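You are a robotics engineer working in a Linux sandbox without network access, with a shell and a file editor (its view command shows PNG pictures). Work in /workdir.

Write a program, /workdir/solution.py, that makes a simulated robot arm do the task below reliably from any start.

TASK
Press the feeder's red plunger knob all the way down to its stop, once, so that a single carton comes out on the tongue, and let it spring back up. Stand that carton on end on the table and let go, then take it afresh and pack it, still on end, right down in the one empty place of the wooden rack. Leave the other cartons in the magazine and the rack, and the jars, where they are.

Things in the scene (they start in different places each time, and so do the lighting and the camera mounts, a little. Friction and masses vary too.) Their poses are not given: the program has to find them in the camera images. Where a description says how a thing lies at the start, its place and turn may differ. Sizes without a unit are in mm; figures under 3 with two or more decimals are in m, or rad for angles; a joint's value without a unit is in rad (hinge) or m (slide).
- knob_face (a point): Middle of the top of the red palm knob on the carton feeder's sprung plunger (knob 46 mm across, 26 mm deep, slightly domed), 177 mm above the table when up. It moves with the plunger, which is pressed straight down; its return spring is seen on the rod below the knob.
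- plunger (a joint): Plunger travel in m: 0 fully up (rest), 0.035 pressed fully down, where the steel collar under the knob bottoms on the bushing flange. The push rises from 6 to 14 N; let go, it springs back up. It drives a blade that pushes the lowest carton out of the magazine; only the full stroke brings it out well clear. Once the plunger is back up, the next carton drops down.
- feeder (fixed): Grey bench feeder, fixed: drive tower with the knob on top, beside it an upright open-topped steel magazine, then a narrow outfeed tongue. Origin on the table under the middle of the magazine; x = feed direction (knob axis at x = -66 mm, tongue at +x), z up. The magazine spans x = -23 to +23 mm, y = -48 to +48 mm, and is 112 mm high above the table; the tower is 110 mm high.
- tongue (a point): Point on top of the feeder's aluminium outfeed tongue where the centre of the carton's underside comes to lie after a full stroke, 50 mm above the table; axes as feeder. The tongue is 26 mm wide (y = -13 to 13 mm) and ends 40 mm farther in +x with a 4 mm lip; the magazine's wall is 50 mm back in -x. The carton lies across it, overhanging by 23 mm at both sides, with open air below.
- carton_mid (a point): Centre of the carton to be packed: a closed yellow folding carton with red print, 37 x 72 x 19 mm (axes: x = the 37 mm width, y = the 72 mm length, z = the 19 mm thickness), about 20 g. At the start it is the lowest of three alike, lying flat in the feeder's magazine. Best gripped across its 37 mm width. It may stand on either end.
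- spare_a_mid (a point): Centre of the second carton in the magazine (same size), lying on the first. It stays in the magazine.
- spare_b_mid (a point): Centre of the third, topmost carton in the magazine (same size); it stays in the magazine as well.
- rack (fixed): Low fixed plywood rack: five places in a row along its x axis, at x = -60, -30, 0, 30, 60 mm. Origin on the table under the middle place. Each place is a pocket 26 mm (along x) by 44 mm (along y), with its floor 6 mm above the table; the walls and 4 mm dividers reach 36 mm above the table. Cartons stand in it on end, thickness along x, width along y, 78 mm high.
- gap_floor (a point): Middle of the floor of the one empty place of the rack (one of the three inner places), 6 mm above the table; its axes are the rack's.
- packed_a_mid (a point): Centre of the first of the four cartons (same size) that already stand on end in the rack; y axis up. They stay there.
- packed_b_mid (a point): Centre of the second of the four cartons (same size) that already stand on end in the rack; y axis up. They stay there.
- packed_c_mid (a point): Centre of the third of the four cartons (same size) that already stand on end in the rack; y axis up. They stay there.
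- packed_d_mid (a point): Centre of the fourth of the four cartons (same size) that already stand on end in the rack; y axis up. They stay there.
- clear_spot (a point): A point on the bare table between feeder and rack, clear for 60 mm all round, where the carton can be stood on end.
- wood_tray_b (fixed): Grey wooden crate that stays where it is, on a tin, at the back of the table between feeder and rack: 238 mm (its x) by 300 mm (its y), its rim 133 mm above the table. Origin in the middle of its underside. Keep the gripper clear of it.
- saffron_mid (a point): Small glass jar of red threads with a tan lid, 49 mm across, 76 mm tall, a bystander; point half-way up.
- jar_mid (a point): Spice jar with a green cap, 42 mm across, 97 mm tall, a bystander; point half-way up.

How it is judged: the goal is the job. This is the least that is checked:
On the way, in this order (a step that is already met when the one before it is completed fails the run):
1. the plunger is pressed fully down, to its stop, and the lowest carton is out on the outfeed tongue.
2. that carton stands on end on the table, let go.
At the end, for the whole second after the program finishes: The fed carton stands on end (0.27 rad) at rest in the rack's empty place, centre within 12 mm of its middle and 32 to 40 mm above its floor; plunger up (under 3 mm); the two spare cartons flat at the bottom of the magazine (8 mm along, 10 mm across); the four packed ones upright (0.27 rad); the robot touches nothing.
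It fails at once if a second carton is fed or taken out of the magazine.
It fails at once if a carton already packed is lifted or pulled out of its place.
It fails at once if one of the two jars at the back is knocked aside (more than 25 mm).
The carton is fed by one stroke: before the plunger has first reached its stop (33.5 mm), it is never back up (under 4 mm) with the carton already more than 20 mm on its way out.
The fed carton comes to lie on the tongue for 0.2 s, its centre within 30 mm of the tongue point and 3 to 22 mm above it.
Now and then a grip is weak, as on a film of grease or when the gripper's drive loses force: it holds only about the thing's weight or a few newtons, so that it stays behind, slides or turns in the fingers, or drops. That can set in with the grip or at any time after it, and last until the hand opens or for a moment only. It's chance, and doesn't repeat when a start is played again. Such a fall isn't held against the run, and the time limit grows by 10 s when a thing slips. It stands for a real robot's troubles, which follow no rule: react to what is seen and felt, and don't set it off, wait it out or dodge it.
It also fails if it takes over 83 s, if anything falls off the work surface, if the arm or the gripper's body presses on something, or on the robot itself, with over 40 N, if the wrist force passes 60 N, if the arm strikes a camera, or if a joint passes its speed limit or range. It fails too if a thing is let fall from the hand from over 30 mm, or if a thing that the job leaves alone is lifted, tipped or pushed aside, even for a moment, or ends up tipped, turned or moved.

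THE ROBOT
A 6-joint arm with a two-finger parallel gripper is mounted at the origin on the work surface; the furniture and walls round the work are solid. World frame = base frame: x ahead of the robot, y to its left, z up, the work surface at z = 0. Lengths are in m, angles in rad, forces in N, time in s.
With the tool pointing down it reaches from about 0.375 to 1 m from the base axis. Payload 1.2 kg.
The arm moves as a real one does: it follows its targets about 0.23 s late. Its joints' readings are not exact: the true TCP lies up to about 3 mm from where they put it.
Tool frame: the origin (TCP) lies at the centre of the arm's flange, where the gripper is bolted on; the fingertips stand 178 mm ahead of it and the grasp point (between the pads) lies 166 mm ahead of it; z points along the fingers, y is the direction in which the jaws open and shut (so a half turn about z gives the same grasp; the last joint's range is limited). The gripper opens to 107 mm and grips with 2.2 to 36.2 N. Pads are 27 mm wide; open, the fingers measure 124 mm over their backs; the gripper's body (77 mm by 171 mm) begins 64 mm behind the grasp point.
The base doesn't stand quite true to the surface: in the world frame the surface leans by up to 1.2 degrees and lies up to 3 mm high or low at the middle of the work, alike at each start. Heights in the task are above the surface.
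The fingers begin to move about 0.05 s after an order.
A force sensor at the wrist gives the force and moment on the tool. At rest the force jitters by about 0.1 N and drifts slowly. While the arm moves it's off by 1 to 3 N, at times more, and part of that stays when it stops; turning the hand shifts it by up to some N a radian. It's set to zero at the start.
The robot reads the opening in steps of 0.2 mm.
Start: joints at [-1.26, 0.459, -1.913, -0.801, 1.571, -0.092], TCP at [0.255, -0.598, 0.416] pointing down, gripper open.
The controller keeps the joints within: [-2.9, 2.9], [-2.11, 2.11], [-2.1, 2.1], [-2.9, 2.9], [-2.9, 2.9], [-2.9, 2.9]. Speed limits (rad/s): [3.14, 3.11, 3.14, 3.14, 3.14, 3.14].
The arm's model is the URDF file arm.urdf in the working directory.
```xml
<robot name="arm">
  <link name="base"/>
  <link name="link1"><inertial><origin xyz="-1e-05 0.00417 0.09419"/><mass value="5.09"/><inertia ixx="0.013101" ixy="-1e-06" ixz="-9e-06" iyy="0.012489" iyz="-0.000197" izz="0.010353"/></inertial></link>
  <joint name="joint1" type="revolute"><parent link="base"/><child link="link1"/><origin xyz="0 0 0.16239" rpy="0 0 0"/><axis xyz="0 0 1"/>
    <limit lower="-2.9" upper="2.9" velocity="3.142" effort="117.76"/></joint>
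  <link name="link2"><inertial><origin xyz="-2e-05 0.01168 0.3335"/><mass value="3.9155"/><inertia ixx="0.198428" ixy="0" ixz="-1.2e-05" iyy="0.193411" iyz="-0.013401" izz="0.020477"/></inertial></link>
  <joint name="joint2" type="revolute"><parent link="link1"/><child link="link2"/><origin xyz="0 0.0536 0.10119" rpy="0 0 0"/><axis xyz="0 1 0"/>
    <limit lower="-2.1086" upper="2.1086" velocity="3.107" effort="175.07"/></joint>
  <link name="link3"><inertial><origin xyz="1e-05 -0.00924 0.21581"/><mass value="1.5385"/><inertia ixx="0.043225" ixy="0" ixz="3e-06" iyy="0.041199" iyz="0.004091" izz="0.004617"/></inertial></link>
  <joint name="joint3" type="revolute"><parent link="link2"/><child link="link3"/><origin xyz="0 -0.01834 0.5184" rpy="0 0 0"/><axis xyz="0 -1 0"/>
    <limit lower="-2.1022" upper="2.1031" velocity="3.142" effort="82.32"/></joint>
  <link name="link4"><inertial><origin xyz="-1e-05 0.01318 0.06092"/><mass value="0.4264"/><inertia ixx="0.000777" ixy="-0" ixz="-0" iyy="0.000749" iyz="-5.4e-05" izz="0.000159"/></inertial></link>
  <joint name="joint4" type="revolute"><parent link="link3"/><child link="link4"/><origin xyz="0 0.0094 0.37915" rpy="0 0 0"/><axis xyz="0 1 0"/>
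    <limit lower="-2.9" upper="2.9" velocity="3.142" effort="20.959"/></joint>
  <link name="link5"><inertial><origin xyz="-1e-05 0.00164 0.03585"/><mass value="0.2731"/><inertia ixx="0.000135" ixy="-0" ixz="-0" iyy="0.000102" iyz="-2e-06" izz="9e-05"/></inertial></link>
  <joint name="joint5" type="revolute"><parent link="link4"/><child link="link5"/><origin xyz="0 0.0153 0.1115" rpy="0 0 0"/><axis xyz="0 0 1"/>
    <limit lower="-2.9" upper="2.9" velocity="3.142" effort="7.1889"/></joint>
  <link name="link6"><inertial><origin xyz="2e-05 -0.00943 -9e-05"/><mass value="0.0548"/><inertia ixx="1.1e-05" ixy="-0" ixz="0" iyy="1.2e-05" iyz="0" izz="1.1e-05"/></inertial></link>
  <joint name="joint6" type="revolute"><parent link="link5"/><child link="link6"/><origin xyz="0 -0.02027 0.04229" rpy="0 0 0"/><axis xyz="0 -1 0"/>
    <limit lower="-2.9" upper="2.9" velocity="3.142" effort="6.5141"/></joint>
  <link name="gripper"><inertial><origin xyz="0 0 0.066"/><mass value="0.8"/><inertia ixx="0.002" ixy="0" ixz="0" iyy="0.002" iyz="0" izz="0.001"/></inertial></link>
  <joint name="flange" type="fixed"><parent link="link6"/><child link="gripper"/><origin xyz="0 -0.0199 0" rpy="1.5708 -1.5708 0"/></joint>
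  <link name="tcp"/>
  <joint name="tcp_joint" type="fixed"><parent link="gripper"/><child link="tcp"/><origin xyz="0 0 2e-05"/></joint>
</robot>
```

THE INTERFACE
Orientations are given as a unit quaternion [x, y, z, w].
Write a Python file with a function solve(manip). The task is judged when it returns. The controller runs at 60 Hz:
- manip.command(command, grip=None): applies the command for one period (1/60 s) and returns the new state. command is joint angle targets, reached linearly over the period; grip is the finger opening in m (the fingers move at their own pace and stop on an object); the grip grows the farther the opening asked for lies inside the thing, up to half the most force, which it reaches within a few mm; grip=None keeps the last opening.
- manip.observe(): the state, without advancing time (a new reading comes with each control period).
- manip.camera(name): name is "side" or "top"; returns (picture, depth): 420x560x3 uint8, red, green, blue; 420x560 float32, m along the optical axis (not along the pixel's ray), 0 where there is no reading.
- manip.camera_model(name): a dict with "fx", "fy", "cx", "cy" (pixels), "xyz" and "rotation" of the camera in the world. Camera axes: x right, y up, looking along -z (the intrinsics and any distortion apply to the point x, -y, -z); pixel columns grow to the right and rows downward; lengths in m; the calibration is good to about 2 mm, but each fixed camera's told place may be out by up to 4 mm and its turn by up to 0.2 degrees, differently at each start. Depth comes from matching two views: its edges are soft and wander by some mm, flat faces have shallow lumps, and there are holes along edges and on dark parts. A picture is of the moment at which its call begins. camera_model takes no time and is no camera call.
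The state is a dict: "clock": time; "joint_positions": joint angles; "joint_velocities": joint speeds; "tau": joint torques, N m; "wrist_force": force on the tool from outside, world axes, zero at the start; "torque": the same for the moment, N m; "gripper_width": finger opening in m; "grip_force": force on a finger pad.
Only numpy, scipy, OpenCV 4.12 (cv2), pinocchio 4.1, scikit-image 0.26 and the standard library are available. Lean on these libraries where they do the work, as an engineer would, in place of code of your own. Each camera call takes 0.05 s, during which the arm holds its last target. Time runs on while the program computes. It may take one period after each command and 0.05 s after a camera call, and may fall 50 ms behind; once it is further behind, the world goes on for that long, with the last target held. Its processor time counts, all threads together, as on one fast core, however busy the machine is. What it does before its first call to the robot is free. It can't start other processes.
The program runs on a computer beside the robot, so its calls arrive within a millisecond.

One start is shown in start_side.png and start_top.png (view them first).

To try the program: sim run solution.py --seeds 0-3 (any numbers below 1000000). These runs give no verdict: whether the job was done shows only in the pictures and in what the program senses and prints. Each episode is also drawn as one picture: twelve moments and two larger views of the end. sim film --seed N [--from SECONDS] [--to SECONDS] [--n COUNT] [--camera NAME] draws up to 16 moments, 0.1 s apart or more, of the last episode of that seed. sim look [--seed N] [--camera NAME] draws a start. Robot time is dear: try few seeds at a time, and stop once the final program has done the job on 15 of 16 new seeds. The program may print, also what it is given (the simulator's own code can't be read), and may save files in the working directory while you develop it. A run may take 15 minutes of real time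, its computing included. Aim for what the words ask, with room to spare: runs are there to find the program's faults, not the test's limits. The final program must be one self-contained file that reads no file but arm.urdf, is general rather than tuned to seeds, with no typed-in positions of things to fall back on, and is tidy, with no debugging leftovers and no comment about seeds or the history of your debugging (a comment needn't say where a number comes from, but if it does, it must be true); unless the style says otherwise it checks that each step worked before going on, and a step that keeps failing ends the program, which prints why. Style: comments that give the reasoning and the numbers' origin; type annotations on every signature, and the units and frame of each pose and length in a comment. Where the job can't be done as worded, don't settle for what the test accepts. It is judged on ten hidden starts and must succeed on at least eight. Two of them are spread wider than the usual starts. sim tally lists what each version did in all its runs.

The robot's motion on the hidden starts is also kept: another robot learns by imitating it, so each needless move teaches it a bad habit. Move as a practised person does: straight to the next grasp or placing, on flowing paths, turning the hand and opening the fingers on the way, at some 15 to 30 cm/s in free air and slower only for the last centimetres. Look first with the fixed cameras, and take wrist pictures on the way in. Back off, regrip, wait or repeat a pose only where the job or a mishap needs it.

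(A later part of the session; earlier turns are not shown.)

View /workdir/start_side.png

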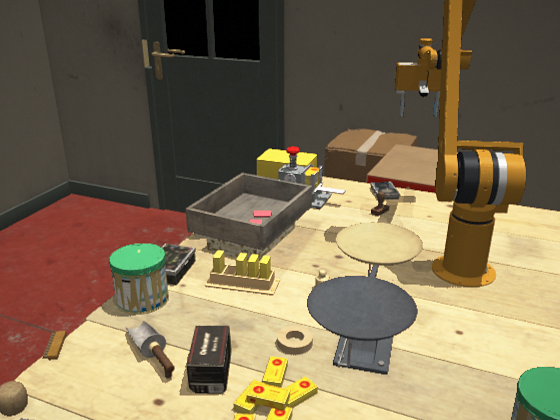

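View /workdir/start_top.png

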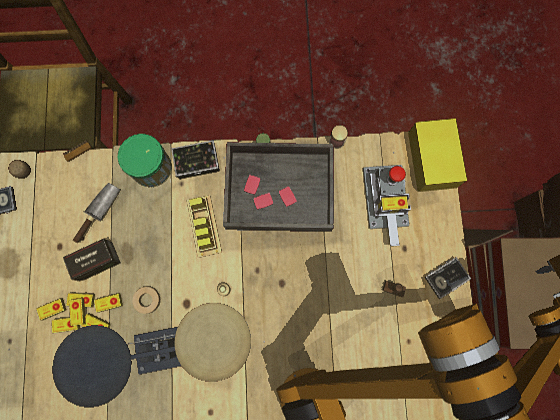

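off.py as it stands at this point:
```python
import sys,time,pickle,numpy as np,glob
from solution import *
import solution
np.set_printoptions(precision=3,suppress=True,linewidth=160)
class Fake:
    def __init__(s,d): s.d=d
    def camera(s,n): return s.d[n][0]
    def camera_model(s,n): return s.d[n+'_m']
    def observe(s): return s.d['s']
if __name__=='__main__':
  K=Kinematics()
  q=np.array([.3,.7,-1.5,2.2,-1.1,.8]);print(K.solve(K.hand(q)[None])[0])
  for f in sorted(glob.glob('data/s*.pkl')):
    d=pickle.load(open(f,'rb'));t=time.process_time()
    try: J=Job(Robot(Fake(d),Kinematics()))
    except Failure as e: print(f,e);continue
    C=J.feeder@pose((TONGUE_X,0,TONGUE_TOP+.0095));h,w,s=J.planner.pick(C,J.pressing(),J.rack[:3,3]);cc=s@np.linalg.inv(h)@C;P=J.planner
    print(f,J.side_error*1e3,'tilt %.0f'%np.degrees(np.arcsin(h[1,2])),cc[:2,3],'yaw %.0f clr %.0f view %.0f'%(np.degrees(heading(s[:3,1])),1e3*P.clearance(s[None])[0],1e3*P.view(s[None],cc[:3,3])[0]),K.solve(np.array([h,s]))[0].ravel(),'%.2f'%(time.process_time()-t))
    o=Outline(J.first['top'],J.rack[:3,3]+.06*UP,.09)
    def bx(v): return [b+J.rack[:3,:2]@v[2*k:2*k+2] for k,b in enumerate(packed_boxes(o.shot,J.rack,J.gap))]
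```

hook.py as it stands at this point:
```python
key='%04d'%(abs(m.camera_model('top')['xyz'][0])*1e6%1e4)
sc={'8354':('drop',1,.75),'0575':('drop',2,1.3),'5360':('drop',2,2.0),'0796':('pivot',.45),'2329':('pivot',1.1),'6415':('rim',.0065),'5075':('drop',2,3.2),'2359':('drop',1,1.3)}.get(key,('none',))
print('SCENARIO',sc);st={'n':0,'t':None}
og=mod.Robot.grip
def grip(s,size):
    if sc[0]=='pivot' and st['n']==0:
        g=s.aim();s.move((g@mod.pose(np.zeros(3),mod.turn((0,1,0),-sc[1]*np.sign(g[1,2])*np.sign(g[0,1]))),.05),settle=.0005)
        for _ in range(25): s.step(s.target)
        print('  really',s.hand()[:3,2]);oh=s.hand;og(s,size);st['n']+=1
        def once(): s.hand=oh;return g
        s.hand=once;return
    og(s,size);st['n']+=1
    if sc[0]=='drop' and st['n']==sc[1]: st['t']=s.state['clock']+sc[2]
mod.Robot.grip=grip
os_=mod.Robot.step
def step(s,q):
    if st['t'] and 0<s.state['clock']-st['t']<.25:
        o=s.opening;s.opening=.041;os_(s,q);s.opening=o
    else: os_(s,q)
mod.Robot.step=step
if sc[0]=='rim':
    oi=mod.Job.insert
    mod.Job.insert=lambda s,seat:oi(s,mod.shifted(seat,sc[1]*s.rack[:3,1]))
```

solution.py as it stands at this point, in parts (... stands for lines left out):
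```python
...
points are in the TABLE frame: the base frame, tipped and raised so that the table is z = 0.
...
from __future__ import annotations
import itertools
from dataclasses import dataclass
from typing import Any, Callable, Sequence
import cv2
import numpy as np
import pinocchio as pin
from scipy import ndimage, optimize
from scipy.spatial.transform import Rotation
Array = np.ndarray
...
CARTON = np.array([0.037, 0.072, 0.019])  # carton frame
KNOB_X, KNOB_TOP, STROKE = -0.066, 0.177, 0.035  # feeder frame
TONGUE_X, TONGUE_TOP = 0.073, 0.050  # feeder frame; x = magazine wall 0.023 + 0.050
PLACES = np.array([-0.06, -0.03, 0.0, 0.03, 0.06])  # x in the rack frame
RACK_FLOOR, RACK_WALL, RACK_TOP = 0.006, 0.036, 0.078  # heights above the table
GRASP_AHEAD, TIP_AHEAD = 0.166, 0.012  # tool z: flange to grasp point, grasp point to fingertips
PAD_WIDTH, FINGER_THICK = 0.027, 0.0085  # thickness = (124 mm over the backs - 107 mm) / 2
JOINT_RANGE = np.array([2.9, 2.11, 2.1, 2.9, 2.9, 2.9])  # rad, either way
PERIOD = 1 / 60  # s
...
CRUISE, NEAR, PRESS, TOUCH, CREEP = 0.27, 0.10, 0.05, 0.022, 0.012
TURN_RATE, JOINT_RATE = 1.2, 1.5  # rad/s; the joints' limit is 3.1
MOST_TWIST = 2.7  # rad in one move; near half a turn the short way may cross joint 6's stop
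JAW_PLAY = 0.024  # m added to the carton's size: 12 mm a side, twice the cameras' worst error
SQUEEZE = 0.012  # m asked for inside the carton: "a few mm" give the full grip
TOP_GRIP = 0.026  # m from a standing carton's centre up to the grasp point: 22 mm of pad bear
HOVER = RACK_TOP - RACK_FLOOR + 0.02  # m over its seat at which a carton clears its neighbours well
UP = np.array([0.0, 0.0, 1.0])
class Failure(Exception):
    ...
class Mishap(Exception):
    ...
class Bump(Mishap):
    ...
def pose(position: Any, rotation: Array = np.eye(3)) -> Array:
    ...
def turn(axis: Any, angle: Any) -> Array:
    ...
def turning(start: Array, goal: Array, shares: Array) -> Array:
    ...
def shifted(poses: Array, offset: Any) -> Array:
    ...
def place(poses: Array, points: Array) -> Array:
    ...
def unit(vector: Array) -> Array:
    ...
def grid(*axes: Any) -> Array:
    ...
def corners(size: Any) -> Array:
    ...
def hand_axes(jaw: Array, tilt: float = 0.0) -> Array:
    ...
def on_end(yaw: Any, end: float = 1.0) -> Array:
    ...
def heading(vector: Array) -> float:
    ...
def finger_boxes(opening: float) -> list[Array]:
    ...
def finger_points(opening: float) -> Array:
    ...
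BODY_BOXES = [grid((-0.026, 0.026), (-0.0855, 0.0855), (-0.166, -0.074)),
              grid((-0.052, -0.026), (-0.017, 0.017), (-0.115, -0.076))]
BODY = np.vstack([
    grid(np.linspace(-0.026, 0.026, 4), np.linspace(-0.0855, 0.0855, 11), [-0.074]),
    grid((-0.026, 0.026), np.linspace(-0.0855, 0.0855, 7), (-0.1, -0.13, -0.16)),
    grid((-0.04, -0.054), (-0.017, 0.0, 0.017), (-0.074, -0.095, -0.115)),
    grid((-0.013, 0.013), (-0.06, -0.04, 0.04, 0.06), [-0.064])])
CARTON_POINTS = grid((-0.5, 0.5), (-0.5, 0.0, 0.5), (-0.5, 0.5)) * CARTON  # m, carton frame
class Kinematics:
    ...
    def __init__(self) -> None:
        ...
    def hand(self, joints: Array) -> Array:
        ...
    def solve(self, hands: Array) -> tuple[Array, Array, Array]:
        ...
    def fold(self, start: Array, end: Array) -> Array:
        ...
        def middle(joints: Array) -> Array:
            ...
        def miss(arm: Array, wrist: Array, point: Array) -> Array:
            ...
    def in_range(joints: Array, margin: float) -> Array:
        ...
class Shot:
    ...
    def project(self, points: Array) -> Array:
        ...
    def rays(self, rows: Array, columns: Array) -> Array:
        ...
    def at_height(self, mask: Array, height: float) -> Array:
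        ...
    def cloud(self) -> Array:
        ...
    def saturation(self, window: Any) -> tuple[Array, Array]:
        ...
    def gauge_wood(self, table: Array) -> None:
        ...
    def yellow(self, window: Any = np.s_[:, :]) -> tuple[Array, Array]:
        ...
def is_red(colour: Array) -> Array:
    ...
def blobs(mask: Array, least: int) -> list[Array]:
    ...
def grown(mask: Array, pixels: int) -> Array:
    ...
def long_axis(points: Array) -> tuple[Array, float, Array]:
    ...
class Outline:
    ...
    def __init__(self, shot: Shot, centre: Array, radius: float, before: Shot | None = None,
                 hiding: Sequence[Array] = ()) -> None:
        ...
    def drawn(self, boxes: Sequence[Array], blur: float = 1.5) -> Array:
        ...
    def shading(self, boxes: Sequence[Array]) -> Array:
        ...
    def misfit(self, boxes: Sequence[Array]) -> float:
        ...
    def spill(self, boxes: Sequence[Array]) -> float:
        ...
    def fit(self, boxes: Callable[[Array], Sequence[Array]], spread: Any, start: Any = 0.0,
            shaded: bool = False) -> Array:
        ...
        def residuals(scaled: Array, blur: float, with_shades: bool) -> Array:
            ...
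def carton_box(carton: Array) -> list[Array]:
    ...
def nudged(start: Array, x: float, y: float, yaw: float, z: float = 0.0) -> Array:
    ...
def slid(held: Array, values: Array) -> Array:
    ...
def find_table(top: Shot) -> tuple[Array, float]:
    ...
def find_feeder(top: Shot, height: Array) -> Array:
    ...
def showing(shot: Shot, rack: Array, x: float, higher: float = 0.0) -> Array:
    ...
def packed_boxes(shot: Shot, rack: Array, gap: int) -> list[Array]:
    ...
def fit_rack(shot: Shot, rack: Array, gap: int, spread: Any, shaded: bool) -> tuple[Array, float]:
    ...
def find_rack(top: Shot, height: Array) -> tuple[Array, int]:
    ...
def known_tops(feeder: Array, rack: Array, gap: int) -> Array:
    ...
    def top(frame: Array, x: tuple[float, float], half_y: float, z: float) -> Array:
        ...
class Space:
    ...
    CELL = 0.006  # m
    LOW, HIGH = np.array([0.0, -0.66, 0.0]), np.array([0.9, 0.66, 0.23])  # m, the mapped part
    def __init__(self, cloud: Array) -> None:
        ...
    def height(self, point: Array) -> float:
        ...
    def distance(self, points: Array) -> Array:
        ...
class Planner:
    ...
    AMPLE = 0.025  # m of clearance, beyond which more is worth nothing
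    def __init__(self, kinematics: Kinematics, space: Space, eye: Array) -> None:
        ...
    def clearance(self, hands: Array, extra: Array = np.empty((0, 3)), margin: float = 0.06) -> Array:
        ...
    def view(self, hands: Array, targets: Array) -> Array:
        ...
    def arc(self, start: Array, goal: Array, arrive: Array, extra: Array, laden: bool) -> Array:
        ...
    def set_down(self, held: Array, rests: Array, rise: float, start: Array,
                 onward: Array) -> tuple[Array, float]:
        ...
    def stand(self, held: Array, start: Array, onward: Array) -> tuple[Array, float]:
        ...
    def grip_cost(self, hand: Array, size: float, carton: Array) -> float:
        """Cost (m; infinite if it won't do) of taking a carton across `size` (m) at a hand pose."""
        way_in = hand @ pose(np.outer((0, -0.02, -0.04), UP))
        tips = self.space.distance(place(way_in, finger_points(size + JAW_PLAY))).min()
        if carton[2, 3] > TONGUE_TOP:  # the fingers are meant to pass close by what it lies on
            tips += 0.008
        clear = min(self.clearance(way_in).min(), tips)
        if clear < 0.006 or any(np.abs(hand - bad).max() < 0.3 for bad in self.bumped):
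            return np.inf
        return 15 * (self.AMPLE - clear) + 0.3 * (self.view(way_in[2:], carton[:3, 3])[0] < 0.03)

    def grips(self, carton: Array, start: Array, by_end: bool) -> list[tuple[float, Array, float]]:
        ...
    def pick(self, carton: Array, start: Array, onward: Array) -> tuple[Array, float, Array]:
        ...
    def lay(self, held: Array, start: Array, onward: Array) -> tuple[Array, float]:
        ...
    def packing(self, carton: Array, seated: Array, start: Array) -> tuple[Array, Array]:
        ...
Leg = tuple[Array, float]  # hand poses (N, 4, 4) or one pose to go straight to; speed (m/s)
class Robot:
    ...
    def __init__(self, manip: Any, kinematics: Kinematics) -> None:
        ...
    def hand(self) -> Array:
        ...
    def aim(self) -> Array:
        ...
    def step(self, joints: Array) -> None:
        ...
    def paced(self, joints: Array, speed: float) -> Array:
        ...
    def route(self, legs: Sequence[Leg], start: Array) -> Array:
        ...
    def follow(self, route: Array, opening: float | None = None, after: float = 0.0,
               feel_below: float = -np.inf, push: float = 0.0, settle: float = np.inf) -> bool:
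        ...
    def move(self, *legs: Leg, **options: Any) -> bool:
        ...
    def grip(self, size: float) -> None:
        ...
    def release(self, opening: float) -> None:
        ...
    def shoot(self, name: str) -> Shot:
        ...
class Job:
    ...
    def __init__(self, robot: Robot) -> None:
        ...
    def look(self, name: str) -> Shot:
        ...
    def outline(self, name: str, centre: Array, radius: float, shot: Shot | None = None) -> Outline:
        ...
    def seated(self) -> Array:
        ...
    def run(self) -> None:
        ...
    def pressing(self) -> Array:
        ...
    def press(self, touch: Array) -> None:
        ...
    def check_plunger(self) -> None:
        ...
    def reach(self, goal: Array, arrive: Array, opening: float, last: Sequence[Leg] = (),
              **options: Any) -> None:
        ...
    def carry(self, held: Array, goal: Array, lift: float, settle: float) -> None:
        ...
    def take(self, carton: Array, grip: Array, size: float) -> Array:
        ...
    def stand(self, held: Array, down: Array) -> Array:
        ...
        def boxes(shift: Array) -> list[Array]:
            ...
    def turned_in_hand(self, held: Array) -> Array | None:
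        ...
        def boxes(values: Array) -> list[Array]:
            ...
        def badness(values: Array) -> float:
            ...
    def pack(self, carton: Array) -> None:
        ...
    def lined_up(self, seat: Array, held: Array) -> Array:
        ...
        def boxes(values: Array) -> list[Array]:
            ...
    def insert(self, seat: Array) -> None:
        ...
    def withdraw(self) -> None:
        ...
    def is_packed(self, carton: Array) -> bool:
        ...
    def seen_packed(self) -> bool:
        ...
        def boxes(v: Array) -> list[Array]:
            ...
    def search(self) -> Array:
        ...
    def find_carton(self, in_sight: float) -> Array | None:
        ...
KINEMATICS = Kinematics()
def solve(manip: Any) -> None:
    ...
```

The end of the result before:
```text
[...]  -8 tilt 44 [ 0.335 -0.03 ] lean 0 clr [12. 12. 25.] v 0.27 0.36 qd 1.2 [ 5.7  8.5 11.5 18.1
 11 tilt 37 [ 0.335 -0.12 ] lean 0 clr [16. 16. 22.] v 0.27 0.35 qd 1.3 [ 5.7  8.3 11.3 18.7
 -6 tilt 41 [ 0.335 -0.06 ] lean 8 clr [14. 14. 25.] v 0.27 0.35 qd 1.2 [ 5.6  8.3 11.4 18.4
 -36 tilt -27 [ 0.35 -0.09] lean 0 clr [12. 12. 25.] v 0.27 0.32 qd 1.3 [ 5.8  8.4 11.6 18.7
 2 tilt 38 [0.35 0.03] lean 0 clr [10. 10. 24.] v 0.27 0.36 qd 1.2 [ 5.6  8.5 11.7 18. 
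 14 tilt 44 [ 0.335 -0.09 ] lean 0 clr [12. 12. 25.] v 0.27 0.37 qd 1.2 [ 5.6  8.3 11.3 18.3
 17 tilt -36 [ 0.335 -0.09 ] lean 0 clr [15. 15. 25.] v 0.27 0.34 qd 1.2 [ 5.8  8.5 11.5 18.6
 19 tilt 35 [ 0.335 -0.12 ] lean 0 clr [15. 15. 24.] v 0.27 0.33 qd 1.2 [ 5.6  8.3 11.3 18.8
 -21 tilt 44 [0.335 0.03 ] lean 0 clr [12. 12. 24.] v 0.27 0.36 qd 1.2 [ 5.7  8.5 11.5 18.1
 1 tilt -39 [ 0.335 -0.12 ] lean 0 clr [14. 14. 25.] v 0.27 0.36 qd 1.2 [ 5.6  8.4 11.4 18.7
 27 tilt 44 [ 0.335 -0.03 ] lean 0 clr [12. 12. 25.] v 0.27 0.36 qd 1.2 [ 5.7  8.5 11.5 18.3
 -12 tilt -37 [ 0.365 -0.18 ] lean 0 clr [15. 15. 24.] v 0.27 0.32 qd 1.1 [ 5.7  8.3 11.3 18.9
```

```bash
cd /workdir; export OMP_NUM_THREADS=1; python - <<'E'
s=open('solution.py').read()
def rep(a,b):
    global s
    assert s.count(a)==1,a
    s=s.replace(a,b)
rep('''        clear = min(self.clearance(way_in).min(), tips)
        if clear < 0.006 or''','''        clear = np.append(self.clearance(way_in), min(tips, self.AMPLE))
        if clear.min() < 0.007 or''')
rep('''        return 15 * (self.AMPLE - clear) + 0.3''','''        # The magazine is near at the grip itself in any case; the way in tells the grips apart.
        return (self.AMPLE - clear) @ (15, 25, 25, 10) + 0.3''')
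open('solution.py','w').write(s)
s=open('hook.py').read()
rep("'0796':('pivot',.45),'2329':('pivot',1.1)","'0796':('none',),'6415':('pivot',-.35),'2329':('drop',1,.55)")
rep("'6415':('rim',.0065),","")
open('hook.py','w').write(s)
E
(for i in 1 2 3; do python plan_test.py $i > p$i.txt & done; python off.py | cut -c1-100; wait); cat p[123].txt | grep -E "FAIL|clr \[[^]]*(-| [0-9]\.)|clr \[[0-9]\." ; sim run dev.py --seeds 0,2,3,4,5 | grep -v "drawn\|printed\|genexpr"
```

```text
[[ 0.3  0.7 -1.5  2.2 -1.1  0.8]]
data/s0.pkl [-9.051  7.397  0.   ] tilt 35 [ 0.35 -0.09] yaw 7 clr 25 view 38 [-0.833  1.097 -1.514 
data/s1.pkl [ 2.073 -6.704  0.   ] tilt 36 [ 0.32 -0.15] yaw -7 clr 21 view 36 [-0.831  1.164 -1.43 
data/s2.pkl [-1.567  8.644  0.   ] tilt 36 [ 0.35 -0.03] yaw 15 clr 22 view 42 [-0.93   1.09  -1.597
data/s3.pkl [ 5.008 -6.298  0.   ] tilt -37 [ 0.32 -0.12] yaw -23 clr 25 view 57 [-0.443  0.834 -1.8
data/s4.pkl [2.872 3.224 0.   ] tilt 43 [ 0.32 -0.09] yaw -7 clr 25 view 30 [-0.773  1.161 -1.457  2
data/s5.pkl [1.784 0.003 0.   ] tilt 44 [ 0.335 -0.06 ] yaw -0 clr 25 view 32 [-0.913  1.163 -1.564 
data/s6.pkl [ 1.808 -2.625  0.   ] tilt 37 [ 0.335 -0.12 ] yaw -0 clr 25 view 39 [-0.775  1.179 -1.3
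data/s7.pkl [ 1.548 -2.159  0.   ] tilt 36 [ 0.35 -0.09] yaw 7 clr 25 view 38 [-0.936  1.107 -1.564 
F [ 0.402 -0.259] -11 R [0.443 0.438] -24 tilt -36 [ 0.32 -0.09] lean 0 clr [16. 16.  7.] v 0.27 0.35 qd 1.1 [ 5.6  8.3 11.2 18.4]
seed 0: ran (26.81 s, 0.41 s of it while the program computed)
  peaks (forces smoothed over 0.04 s; joint_speed as a share of its limit): {'wrist_N': 23.2, 'joint_speed': 0.39}
    SCENARIO ('drop', 1, 0.75)
     6.5 guarded True [ 562.2 -236.4  154. ] over 14.0
     8.3 fit take [ 0.6 -0.3  5.3] mf 0.11 n 276 sp 7
    At 10.7 s the carton slipped out of the fingers.
     11.1 found None
     12.1 found (array([ 0.3648, -0.1503,  0.0095]), array([0., 0., 1.]), 'yaw 159')
     13.4 fit take [-0.1  0.4  4.9] mf 0.11 n 96 sp 5
     16.5 fit turned_in_hand [0.2 0.1 2.  7.7] mf 0.08 n 84 sp 3
     17.4 guarded True [372.9 -97.3  61. ] over 15.0
     24.5 guarded True [435.4 448.9  69.2] over 7.7
     25.5 fit seen_packed [-0.6 -0.3 -1. ] mf 0.09 n 245 sp 11
    Done: the carton stands in the rack's empty place.
    key 8354
seed 2: ran (25.55 s, 0.48 s of it while the program computed)
  peaks (forces smoothed over 0.04 s; joint_speed as a share of its limit): {'wrist_N': 24.08, 'joint_speed': 0.39}
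    SCENARIO ('drop', 2, 2.0)
     6.4 guarded True [ 509.3 -246.4  154.7] over 14.7
     8.1 fit take [ 1.4 -0.9  6.5] mf 0.11 n 261 sp 6
     11.3 fit turned_in_hand [ 2.1  0.  -1.4 -0.1] mf 0.08 n 43 sp 2
     12.3 guarded True [334.9 -55.5  58.3] over 12.3
    At 14.6 s the carton slipped out of the fingers.
     15.0 found None
     16.3 found (array([ 0.3358, -0.0604,  0.036 ]), array([0., 1., 0.]), 'yaw 3')
     23.3 guarded True [535.1 388.9  67.2] over 5.9
     24.2 fit seen_packed [ 0.8 -0.7 -1.9] mf 0.11 n 189 sp 13
    Done: the carton stands in the rack's empty place.
    key 5360
seed 3: ran (21.61 s, 0.33 s of it while the program computed)
  peaks (forces smoothed over 0.04 s; joint_speed as a share of its limit): {'wrist_N': 22.97, 'joint_speed': 0.35}
    SCENARIO ('none',)
     6.5 guarded True [ 547.2 -268.2  153.9] over 13.9
     8.3 fit take [  2.9  -0.2 -41.3] mf 0.23 n 40 sp 6
     11.5 fit turned_in_hand [ 0.5  0.1 -1.5 20.2] mf 0.09 n 84 sp 8
     12.6 guarded True [ 318.3 -124.5   56.7] over 10.7
     19.3 guarded True [491.6 407.8  69.9] over 8.1
     20.3 fit seen_packed [-0.1  0.3 -1.3] mf 0.06 n 146 sp 5
    Done: the carton stands in the rack's empty place.
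    key 0796
seed 4: ran (13.32 s, 0.33 s of it while the program computed)
  peaks (forces smoothed over 0.04 s; joint_speed as a share of its limit): {'wrist_N': 23.19, 'joint_speed': 0.35}
    SCENARIO ('drop', 1, 0.55)
     6.4 guarded True [ 595.3 -196.8  154.4] over 14.2
     8.3 fit take [ 1.7 -0.3 11.5] mf 0.12 n 277 sp 3
    At 10.5 s the carton slipped out of the fingers.
     10.9 found None
     11.9 found (array([ 0.4011, -0.1267,  0.0095]), array([0., 0., 1.]), 'yaw 133')
    Stopped: the carton lies where the gripper cannot get at it.
    key 2329
seed 5: stopped at 9.97 s: the arm or the gripper's body pressed on something with over 40 N (arm forearm on packing_table_c0) (9.97 s, 0.34 s of it while the program computed)
  peaks (forces smoothed over 0.04 s; joint_speed as a share of its limit): {'wrist_N': 23.82, 'joint_speed': 0.33}
    SCENARIO ('pivot', -0.35)
     6.4 guarded True [ 515.4 -214.   154.8] over 14.8
     8.3 fit take [ 1.1 -0.6 -3.4] mf 0.15 n 197 sp 4
5 run
```

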